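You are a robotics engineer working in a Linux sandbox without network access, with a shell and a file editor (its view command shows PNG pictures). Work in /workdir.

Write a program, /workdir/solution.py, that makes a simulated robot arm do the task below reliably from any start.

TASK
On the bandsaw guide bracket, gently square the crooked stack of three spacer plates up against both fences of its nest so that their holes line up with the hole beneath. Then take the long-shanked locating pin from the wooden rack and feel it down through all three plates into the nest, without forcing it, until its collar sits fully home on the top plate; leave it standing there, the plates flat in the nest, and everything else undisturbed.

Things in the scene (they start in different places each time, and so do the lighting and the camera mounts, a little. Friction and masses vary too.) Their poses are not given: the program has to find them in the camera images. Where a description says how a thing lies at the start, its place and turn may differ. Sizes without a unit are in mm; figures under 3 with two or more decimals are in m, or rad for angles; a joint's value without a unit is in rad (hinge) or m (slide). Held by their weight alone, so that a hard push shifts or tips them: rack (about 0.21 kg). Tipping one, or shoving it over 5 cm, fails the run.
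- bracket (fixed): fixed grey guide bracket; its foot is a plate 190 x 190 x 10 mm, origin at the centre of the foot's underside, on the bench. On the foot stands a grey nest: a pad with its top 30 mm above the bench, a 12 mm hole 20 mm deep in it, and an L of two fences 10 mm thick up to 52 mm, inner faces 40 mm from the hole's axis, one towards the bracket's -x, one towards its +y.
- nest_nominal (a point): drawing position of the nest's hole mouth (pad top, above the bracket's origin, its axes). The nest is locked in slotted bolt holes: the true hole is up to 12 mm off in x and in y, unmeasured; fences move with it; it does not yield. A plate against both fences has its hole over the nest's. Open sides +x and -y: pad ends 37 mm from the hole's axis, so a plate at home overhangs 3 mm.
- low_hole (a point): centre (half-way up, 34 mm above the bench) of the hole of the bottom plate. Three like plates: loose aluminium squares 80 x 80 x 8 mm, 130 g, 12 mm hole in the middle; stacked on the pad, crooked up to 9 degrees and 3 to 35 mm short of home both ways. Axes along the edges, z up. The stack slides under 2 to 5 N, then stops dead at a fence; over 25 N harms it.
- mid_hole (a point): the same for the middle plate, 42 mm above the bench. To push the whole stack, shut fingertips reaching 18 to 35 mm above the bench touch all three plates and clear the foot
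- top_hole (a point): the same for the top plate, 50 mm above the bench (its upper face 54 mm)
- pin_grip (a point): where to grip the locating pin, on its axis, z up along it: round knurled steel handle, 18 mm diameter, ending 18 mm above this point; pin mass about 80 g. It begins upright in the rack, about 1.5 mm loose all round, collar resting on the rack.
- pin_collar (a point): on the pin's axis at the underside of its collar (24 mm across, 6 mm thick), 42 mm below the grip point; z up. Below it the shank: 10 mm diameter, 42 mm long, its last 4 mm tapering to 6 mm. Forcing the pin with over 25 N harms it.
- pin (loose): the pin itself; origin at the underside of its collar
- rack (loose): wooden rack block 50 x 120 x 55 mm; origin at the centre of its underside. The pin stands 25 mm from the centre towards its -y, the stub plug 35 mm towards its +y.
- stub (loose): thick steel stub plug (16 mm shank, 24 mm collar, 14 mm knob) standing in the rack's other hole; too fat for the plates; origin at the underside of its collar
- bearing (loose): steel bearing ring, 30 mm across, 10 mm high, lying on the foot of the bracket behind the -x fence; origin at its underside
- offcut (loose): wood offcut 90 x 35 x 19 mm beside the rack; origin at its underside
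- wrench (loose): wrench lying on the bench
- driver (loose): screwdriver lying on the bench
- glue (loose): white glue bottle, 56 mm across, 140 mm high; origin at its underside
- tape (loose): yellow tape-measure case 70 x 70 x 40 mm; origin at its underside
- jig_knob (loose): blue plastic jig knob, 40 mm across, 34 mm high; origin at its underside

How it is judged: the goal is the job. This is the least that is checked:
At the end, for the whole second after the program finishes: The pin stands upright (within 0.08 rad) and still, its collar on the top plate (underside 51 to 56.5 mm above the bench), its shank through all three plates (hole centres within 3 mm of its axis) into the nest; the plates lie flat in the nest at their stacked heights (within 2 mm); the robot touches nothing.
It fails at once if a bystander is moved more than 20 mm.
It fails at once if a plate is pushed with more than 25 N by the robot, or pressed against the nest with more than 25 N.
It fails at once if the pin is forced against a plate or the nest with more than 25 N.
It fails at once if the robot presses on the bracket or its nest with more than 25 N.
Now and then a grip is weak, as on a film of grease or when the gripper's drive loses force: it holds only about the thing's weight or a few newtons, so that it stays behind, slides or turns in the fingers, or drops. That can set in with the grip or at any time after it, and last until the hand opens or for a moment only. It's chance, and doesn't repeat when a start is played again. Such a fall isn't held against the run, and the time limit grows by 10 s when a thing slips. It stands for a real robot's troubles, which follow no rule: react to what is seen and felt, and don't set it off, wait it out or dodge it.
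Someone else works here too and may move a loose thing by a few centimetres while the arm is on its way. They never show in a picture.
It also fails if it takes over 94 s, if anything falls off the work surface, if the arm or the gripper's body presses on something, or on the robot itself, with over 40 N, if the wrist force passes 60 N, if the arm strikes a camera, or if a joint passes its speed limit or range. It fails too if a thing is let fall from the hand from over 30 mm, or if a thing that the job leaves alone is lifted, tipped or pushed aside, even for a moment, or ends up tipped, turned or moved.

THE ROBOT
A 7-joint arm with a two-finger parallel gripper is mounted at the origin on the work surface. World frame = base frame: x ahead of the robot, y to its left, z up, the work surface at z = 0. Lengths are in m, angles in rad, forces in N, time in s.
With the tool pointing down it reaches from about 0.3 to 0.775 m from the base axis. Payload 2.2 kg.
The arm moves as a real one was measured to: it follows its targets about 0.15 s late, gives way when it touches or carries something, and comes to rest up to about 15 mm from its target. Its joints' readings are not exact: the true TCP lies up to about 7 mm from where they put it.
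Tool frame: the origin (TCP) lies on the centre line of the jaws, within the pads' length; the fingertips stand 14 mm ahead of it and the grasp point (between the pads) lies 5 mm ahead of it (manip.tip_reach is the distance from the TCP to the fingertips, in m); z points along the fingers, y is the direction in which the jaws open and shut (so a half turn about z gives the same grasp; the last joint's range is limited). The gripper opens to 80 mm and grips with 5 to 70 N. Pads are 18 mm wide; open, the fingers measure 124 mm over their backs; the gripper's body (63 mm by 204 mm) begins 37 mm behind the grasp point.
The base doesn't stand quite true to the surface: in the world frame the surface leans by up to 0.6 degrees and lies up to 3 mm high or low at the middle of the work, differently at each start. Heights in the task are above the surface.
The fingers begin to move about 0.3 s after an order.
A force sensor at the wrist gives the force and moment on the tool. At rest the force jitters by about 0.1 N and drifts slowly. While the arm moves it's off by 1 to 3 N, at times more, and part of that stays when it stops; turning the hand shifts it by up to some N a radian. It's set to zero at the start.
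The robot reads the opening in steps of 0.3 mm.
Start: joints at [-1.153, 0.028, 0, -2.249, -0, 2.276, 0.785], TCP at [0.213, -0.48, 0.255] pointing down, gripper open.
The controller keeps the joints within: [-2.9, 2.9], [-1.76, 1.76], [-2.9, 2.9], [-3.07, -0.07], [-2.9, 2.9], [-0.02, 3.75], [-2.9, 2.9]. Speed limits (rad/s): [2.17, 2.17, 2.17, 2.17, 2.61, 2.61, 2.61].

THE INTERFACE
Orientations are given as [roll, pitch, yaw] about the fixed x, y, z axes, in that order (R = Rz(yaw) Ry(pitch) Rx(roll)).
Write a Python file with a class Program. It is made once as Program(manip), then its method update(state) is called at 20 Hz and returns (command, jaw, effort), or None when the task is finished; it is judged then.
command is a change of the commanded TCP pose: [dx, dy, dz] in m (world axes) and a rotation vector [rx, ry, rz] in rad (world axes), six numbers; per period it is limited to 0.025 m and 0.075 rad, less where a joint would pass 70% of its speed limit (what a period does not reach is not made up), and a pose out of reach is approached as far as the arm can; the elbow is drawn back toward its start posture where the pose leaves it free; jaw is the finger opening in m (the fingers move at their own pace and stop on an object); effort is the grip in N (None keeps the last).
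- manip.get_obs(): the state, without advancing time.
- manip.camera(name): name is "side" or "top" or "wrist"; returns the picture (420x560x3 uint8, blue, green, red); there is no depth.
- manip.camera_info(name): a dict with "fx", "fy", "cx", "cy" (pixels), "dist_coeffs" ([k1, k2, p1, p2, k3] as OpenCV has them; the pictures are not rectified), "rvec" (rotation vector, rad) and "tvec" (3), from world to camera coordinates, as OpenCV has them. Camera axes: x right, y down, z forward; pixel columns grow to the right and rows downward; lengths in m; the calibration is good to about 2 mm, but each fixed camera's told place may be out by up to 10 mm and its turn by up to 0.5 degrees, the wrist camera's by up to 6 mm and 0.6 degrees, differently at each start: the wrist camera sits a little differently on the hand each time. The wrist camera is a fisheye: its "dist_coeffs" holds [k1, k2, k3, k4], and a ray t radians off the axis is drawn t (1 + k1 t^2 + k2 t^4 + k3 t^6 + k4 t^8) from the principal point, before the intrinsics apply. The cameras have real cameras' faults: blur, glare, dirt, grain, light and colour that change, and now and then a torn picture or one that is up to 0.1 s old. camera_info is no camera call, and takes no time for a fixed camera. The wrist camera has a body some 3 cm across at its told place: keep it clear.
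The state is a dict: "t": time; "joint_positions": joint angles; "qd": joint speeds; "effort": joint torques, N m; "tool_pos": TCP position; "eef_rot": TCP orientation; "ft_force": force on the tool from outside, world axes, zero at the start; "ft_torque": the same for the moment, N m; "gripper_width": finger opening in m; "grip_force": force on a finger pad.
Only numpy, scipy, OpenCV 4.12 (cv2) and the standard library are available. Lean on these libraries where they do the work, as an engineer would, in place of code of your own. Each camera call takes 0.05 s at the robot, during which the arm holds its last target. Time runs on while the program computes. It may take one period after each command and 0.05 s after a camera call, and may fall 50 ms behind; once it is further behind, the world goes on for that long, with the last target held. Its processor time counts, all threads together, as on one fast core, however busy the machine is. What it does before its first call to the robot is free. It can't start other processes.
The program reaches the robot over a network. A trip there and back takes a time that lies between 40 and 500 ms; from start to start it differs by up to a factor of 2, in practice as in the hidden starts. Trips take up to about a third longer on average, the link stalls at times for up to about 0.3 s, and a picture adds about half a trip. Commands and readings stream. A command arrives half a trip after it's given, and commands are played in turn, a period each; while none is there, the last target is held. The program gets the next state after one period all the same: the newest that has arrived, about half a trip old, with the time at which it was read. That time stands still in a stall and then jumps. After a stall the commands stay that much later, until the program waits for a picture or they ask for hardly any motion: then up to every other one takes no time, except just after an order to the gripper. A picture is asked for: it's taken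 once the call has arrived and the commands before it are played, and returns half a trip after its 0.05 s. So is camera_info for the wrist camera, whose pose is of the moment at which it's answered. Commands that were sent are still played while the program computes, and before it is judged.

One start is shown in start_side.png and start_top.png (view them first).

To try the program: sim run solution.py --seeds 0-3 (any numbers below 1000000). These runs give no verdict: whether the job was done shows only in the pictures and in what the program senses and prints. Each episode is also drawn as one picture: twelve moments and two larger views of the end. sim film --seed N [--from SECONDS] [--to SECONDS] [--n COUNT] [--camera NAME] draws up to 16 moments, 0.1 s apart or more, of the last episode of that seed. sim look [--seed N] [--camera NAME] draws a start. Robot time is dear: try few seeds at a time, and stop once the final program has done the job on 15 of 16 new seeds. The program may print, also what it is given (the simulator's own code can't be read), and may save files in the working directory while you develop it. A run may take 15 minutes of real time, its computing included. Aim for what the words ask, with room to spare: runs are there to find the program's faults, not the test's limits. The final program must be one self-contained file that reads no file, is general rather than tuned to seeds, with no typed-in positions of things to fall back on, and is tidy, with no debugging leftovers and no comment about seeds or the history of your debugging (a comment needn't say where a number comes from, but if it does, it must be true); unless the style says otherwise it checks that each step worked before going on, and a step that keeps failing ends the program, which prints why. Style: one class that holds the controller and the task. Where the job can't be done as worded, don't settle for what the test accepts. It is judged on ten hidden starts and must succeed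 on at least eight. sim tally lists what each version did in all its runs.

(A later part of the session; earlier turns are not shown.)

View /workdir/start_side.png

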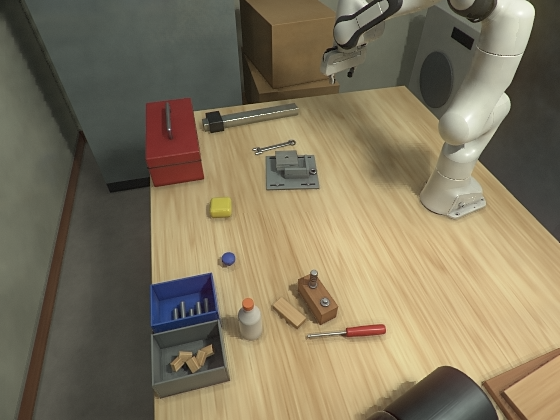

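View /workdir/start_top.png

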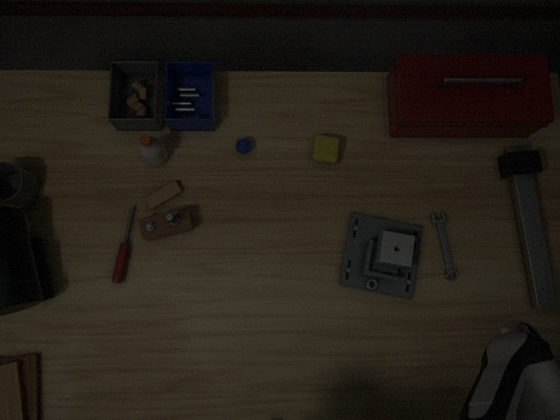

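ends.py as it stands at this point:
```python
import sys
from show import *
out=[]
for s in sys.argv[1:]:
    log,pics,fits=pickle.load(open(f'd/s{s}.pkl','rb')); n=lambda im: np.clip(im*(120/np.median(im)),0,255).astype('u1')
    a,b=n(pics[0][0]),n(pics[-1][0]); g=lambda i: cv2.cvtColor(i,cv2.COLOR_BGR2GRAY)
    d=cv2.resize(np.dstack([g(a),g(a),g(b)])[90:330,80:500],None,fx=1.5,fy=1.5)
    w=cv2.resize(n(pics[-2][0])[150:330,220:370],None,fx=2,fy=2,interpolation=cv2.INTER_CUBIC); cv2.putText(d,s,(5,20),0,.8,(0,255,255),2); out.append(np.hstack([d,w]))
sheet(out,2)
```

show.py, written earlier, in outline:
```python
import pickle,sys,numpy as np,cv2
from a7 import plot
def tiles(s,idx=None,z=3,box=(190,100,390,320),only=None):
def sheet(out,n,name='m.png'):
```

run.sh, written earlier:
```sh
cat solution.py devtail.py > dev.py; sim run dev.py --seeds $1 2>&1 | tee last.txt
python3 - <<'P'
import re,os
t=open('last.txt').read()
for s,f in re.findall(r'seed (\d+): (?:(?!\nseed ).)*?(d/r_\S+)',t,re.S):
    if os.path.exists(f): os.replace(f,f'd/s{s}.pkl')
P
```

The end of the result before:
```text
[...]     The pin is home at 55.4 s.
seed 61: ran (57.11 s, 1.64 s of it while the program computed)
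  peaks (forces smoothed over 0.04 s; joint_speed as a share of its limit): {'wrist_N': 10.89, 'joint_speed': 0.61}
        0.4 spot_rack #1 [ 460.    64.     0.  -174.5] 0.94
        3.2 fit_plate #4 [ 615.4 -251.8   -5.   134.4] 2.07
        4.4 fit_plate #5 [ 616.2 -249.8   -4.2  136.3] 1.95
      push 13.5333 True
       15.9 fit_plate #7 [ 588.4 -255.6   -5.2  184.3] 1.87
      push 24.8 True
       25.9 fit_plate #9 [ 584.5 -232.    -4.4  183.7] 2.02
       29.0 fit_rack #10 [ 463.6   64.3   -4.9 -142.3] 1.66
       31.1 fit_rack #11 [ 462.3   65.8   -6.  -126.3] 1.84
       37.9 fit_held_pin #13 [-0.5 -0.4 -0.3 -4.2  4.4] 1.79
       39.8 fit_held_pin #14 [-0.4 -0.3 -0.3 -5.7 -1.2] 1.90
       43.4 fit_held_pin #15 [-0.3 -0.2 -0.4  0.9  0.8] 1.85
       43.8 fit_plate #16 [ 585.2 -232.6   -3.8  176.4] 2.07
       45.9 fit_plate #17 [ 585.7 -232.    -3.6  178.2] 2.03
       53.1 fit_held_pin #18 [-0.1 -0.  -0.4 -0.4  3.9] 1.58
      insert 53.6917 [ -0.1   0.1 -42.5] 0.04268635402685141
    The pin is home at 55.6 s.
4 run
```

```bash
cd /workdir; python3 ends.py 69 23 87 61; python3 -c "
from show import *
cv2.imwrite('m2.png',np.vstack([trace(69),trace(23)]))"
```

View /workdir/m.png

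View /workdir/m2.png

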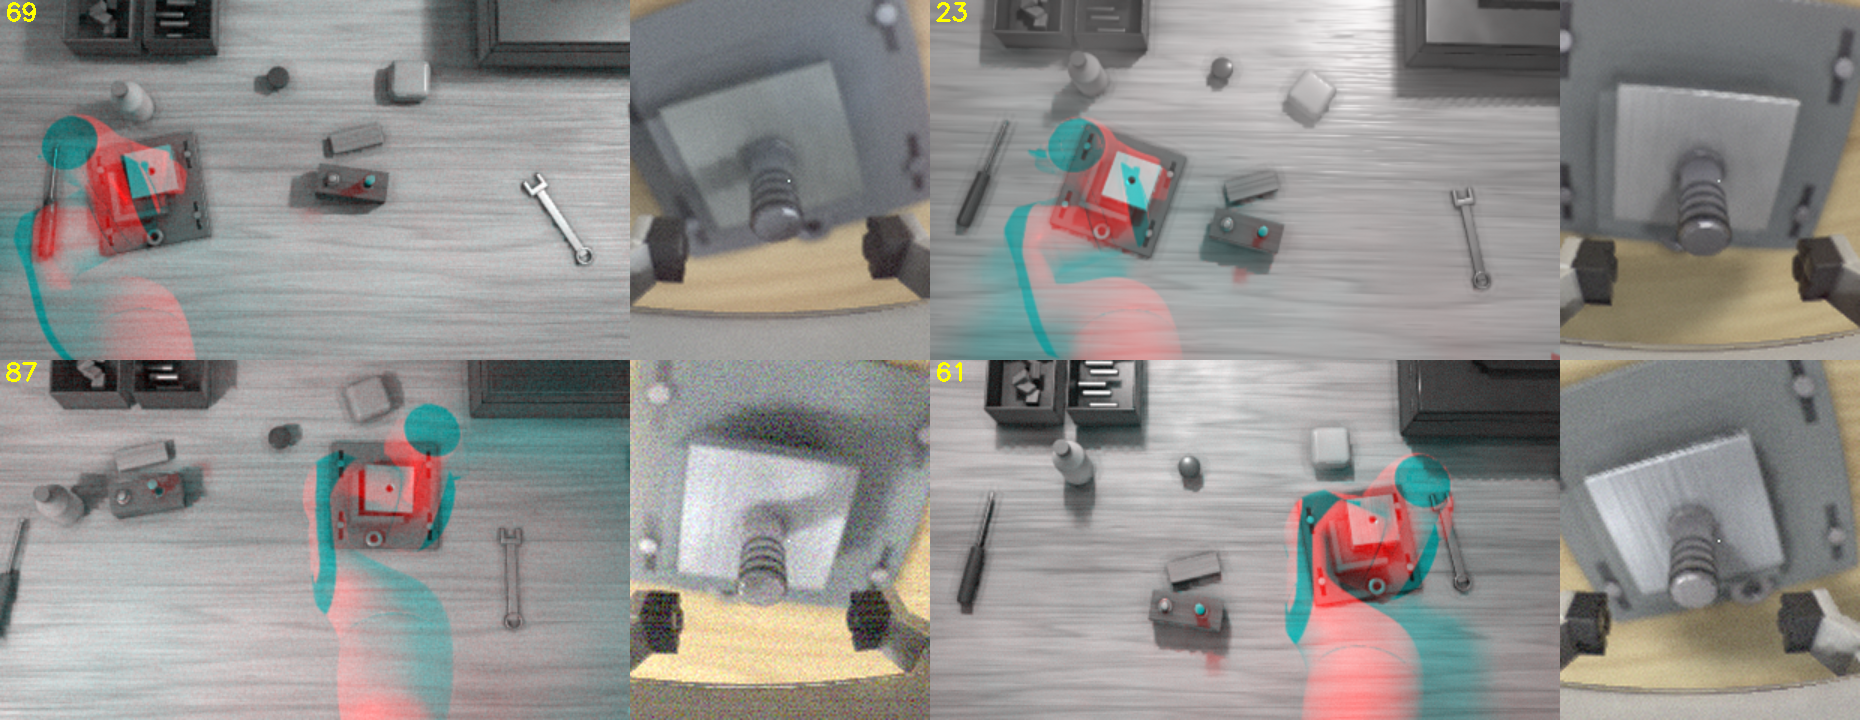

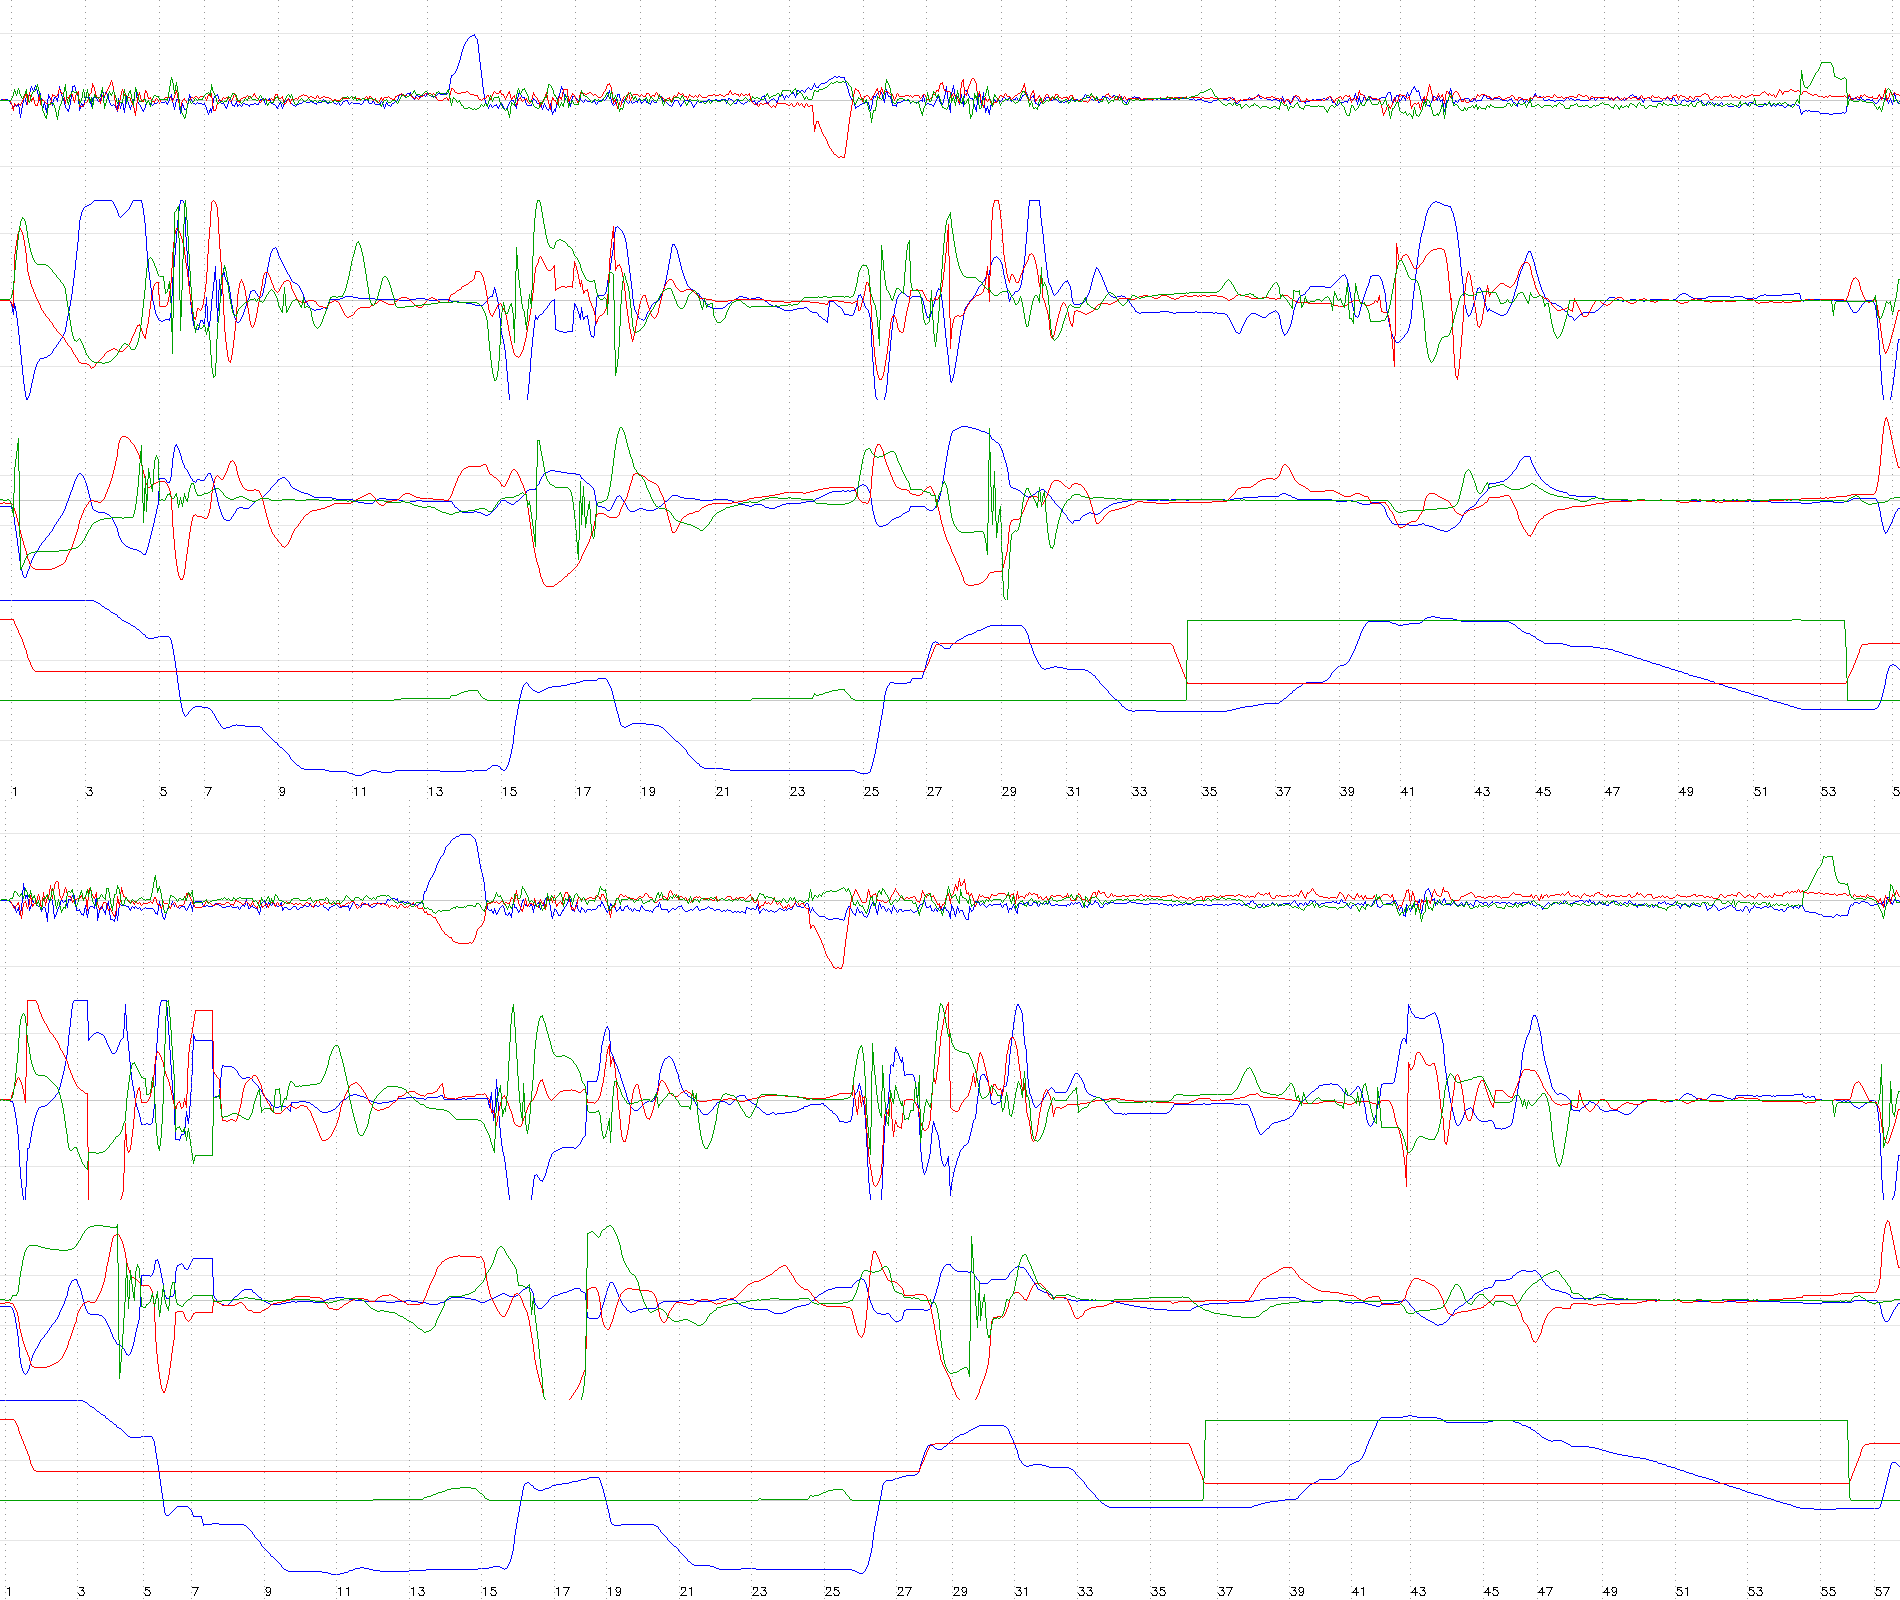

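```bash
cd /workdir; cat >> devtail.py <<'E'
_MISS=MISS_BY
_P4=Program
class Program(_P4):
    """Test only: spoils the first aim."""
    _spoilt=False
    def aim_pin(s):
        r=yield from super().aim_pin()
        if _MISS and not s._spoilt: s._spoilt=True; s.plate=s.plate+[_MISS*MM,0,0,0]
        return r
E
sed -i 's/sed "s\/DROP_AT\/${2:-0}\/"/sed -e "s\/DROP_AT\/${2:-0}\/" -e "s\/MISS_BY\/${3:-0}\/"/' run.sh; head -1 run.sh
F="grep -v -e fit_rack -e spot_rack -e push"
bash run.sh 14 0 6 | $F; bash run.sh 15 0 2.8 | $F; bash run.sh 16,6 0.5 | $F; bash run.sh 17 4.5 | $F
```

```text
cat solution.py devtail.py | sed -e "s/DROP_AT/${2:-0}/" -e "s/MISS_BY/${3:-0}/" > dev.py; sim run dev.py --seeds $1 2>&1 > last.txt
seed 14: ran (63.68 s, 1.8 s of it while the program computed)
  peaks (forces smoothed over 0.04 s; joint_speed as a share of its limit): {'wrist_N': 10.34, 'joint_speed': 0.57}
        2.8 fit_plate #4 [ 452.4 -243.3   -2.6  284.8] 2.20
        3.9 fit_plate #5 [ 453.1 -243.1   -0.7  282.4] 2.00
       15.2 fit_plate #7 [ 425.2 -251.9   -1.4  305.8] 1.92
       24.5 fit_plate #9 [ 421.1 -235.2   -1.8  300.1] 1.63
       36.4 fit_held_pin #13 [-0.4  0.3  0.8 -6.9  7.4] 1.80
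       38.3 fit_held_pin #14 [-0.6  0.2  1.  -0.3  5.2] 1.96
       40.8 fit_held_pin #15 [-0.6  0.2  1.1  1.6  7.1] 1.87
       41.1 fit_plate #16 [ 421.3 -235.4   -2.   289.8] 1.81
       43.3 fit_plate #17 [ 421.4 -234.8   -2.4  292.7] 1.74
       46.9 fit_held_pin #18 [-0.8  0.2  1.3  5.6  6.4] 1.68
      insert 47.3667 [ 0.2  0.2 -0.5] 0.0005245941768563384
       50.2 fit_held_pin #19 [-0.7  0.2  1.1  1.5  4.9] 1.90
       50.5 fit_plate #20 [ 421.2 -235.4   -1.5  291.1] 1.76
       52.7 fit_plate #21 [ 421.7 -235.1   -2.1  293. ] 1.73
       59.8 fit_held_pin #22 [-0.7  0.2  1.3 12.9 17.4] 1.64
      insert 60.2667 [  1.    1.3 -42.6] 0.0426788680316426
    The pin is home at 62.2 s.
1 run
seed 15: ran (64.76 s, 1.88 s of it while the program computed)
  peaks (forces smoothed over 0.04 s; joint_speed as a share of its limit): {'wrist_N': 10.3, 'joint_speed': 0.48}
        4.7 fit_plate #4 [ 607.4  122.    -1.4 -363.9] 2.09
        5.8 fit_plate #5 [ 604.   124.6    0.3 -362.8] 1.67
       17.0 fit_plate #7 [ 576.2  136.1   -2.7 -363.3] 1.98
       26.2 fit_plate #9 [ 587.5  161.3   -3.4 -362.9] 1.91
       37.4 fit_held_pin #13 [-0.3  0.2 -0.9  5.6 -5.5] 1.81
       39.3 fit_held_pin #14 [-0.4  0.3 -0.7  8.6 -8.4] 1.94
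       41.9 fit_held_pin #15 [-0.5  0.3 -0.7  7.8 -7.5] 1.89
       42.3 fit_plate #16 [ 587.8  160.4   -4.  -356.9] 2.02
       44.5 fit_plate #17 [ 588.2  161.    -3.3 -363.3] 1.85
       47.9 fit_held_pin #18 [-0.7  0.1 -0.3 -3.1  0.8] 1.61
      insert 48.3917 [ 1.2  0.1 -1. ] 0.0011184204676906173
       51.3 fit_held_pin #19 [-0.9  0.3 -0.3  6.9 -4.7] 1.88
       51.5 fit_plate #20 [ 587.7  160.5   -4.  -360.4] 2.00
       53.8 fit_plate #21 [ 587.8  160.9   -3.6 -357.7] 1.87
       60.8 fit_held_pin #22 [-0.6 -0.1 -0.3 14.9 13.5] 1.59
      insert 61.3167 [  1.3   2.  -41.9] 0.04199914875370343
    The pin is home at 63.2 s.
1 run
seed 16: ran (63.09 s, 2.92 s of it while the program computed)
  peaks (forces smoothed over 0.04 s; joint_speed as a share of its limit): {'wrist_N': 10.14, 'joint_speed': 0.59}
        4.8 fit_plate #4 [ 479.7 -113.7    0.6  -82.3] 2.26
        6.0 fit_plate #5 [ 479.4 -112.6    1.9  -73.6] 1.97
       16.6 fit_plate #7 [ 459.3 -106.9    1.3 -114.2] 2.13
       25.0 fit_plate #9 [ 459.9 -100.9    0.4 -121.2] 2.01
       36.9 fit_held_pin #13 [-1.   0.3 -0.2  3.3 -0.8] 1.90
       39.2 fit_held_pin #14 [-0.8  0.3 -0.4  1.8  3.2] 1.96
       45.8 spot_fallen_pin #17 [ 492.    16.     0.  1396.3] 0.18
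       48.4 fit_lying_pin #18 [ 502.4   21.5   16.  1500. ] 1.11
       48.4 fit_lying_pin #18 [ 505.4  -18.1    9.7 4783.9] 1.04
       48.4 spot_fallen_pin #17 [504. -24.   0.   0.] 0.05
       49.8 fit_lying_pin #19 [ 499.8  -15.5   22.1 -168.7] 0.90
       49.8 fit_lying_pin #19 [ 494.9   -9.6   22.3 2971.1] 0.94
       49.8 spot_fallen_pin #17 [ 260.  -304.     0.   349.1] 0.03
       54.8 spot_fallen_pin #22 [ 492.    12.     0.  1396.3] 0.19
       57.4 fit_lying_pin #23 [ 502.5   19.3   13.6 1507.3] 1.07
       57.4 fit_lying_pin #23 [ 503.8  -19.6   10.5 4737.2] 1.01
       57.4 spot_fallen_pin #22 [464. -28.   0.   0.] 0.05
       58.8 fit_lying_pin #24 [445.1  -6.4  13.6 -73.3] 0.91
       58.8 fit_lying_pin #24 [ 427.3   -9.8   11.3 3108.7] 0.96
       58.8 spot_fallen_pin #22 [476.  52.   0.   0.] 0.03
    Stopped at 61.1 s: the pin could not be brought home.
seed 6: ran (66.48 s, 3.59 s of it while the program computed)
  peaks (forces smoothed over 0.04 s; joint_speed as a share of its limit): {'wrist_N': 12.15, 'joint_speed': 0.48}
        5.1 fit_plate #4 [ 525.   123.3    2.3 -109.8] 2.16
        6.3 fit_plate #5 [ 525.   124.     2.8 -108.4] 2.00
       17.0 fit_plate #7 [498.1 126.9   2.1 -97.7] 2.08
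       25.6 fit_plate #9 [ 502.2  139.4    1.1 -102.6] 1.85
       37.2 fit_held_pin #13 [-1.3  0.1  0.7 -6.5 -5.5] 1.75
       39.1 fit_held_pin #14 [ -1.4   0.1   0.6  -3.4 -15.8] 1.83
       46.0 spot_fallen_pin #17 [  544.      8.      0.  -1570.8] 0.11
       48.9 fit_lying_pin #18 [  547.9    22.3    13.2 -1454.6] 1.07
       48.9 fit_lying_pin #18 [ 542.6   50.7   17.8 1662.5] 1.04
       48.9 spot_fallen_pin #17 [544.  48.   0.   0.] 0.09
       50.3 fit_lying_pin #19 [541.1  63.6   4.8  29. ] 1.03
       50.3 fit_lying_pin #19 [ 534.8   54.8   10.2 3242.4] 1.20
       50.3 spot_fallen_pin #17 [ 600.   132.     0.  1396.3] 0.09
       51.7 fit_lying_pin #20 [ 598.8  106.6   15.9 1297.6] 0.87
       51.7 fit_lying_pin #20 [ 609.   145.4   14.2 4553.9] 0.82
       56.6 spot_fallen_pin #23 [  544.      8.      0.  -1570.8] 0.11
       59.2 fit_lying_pin #24 [  548.4    24.1    13.8 -1434.1] 1.07
       59.2 fit_lying_pin #24 [ 542.    53.3   15.1 1672.9] 1.07
       59.2 spot_fallen_pin #23 [  596.    128.      0.  -1570.8] 0.09
       60.9 fit_lying_pin #25 [  603.7    92.4    11.9 -1745.8] 0.82
       60.9 fit_lying_pin #25 [ 598.3  103.3    6.9 1294.9] 0.92
       60.9 spot_fallen_pin #23 [536.  48.   0.   0.] 0.08
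       62.5 fit_lying_pin #26 [549.3  51.9  13.8  98.6] 0.99
       62.5 fit_lying_pin #26 [ 535.9   56.2   18.9 3244.6] 1.19
    Stopped at 64.3 s: the pin could not be brought home.
2 run
seed 17: ran (53.57 s, 1.43 s of it while the program computed)
  peaks (forces smoothed over 0.04 s; joint_speed as a share of its limit): {'wrist_N': 10.12, 'joint_speed': 0.46}
        5.2 fit_plate #4 [604.7  47.    0.9 -90.5] 1.97
        6.4 fit_plate #5 [604.8  47.7   1.6 -77.3] 1.88
       18.1 fit_plate #7 [574.5  55.8   0.4 -87.5] 2.08
       26.7 fit_plate #9 [576.4  66.6  -1.2 -93.1] 2.05
       37.8 fit_held_pin #13 [-0.6 -0.2  0.9 -9.8 -6. ] 1.93
       39.8 fit_held_pin #14 [-0.4 -0.2  0.7 -5.9 -1. ] 2.09
       42.1 fit_held_pin #15 [-0.1 -0.1  0.4 -5.  -2.2] 2.05
       42.4 fit_plate #16 [576.4  64.7  -0.9 -93.4] 2.13
       44.7 fit_plate #17 [576.3  65.7  -0.6 -97.7] 1.97
      insert 50.2667 [  0.7   0.4 -10.2] None
    The pin is home at 52.1 s.
1 run
```

```bash
cd /workdir; python3 -c "
from show import *
b=(200,100,380,280)
sheet(tiles(16,[18,19],z=5,box=b)+tiles(6,[18,19],z=5,box=b),2)
"
```

View /workdir/m.png

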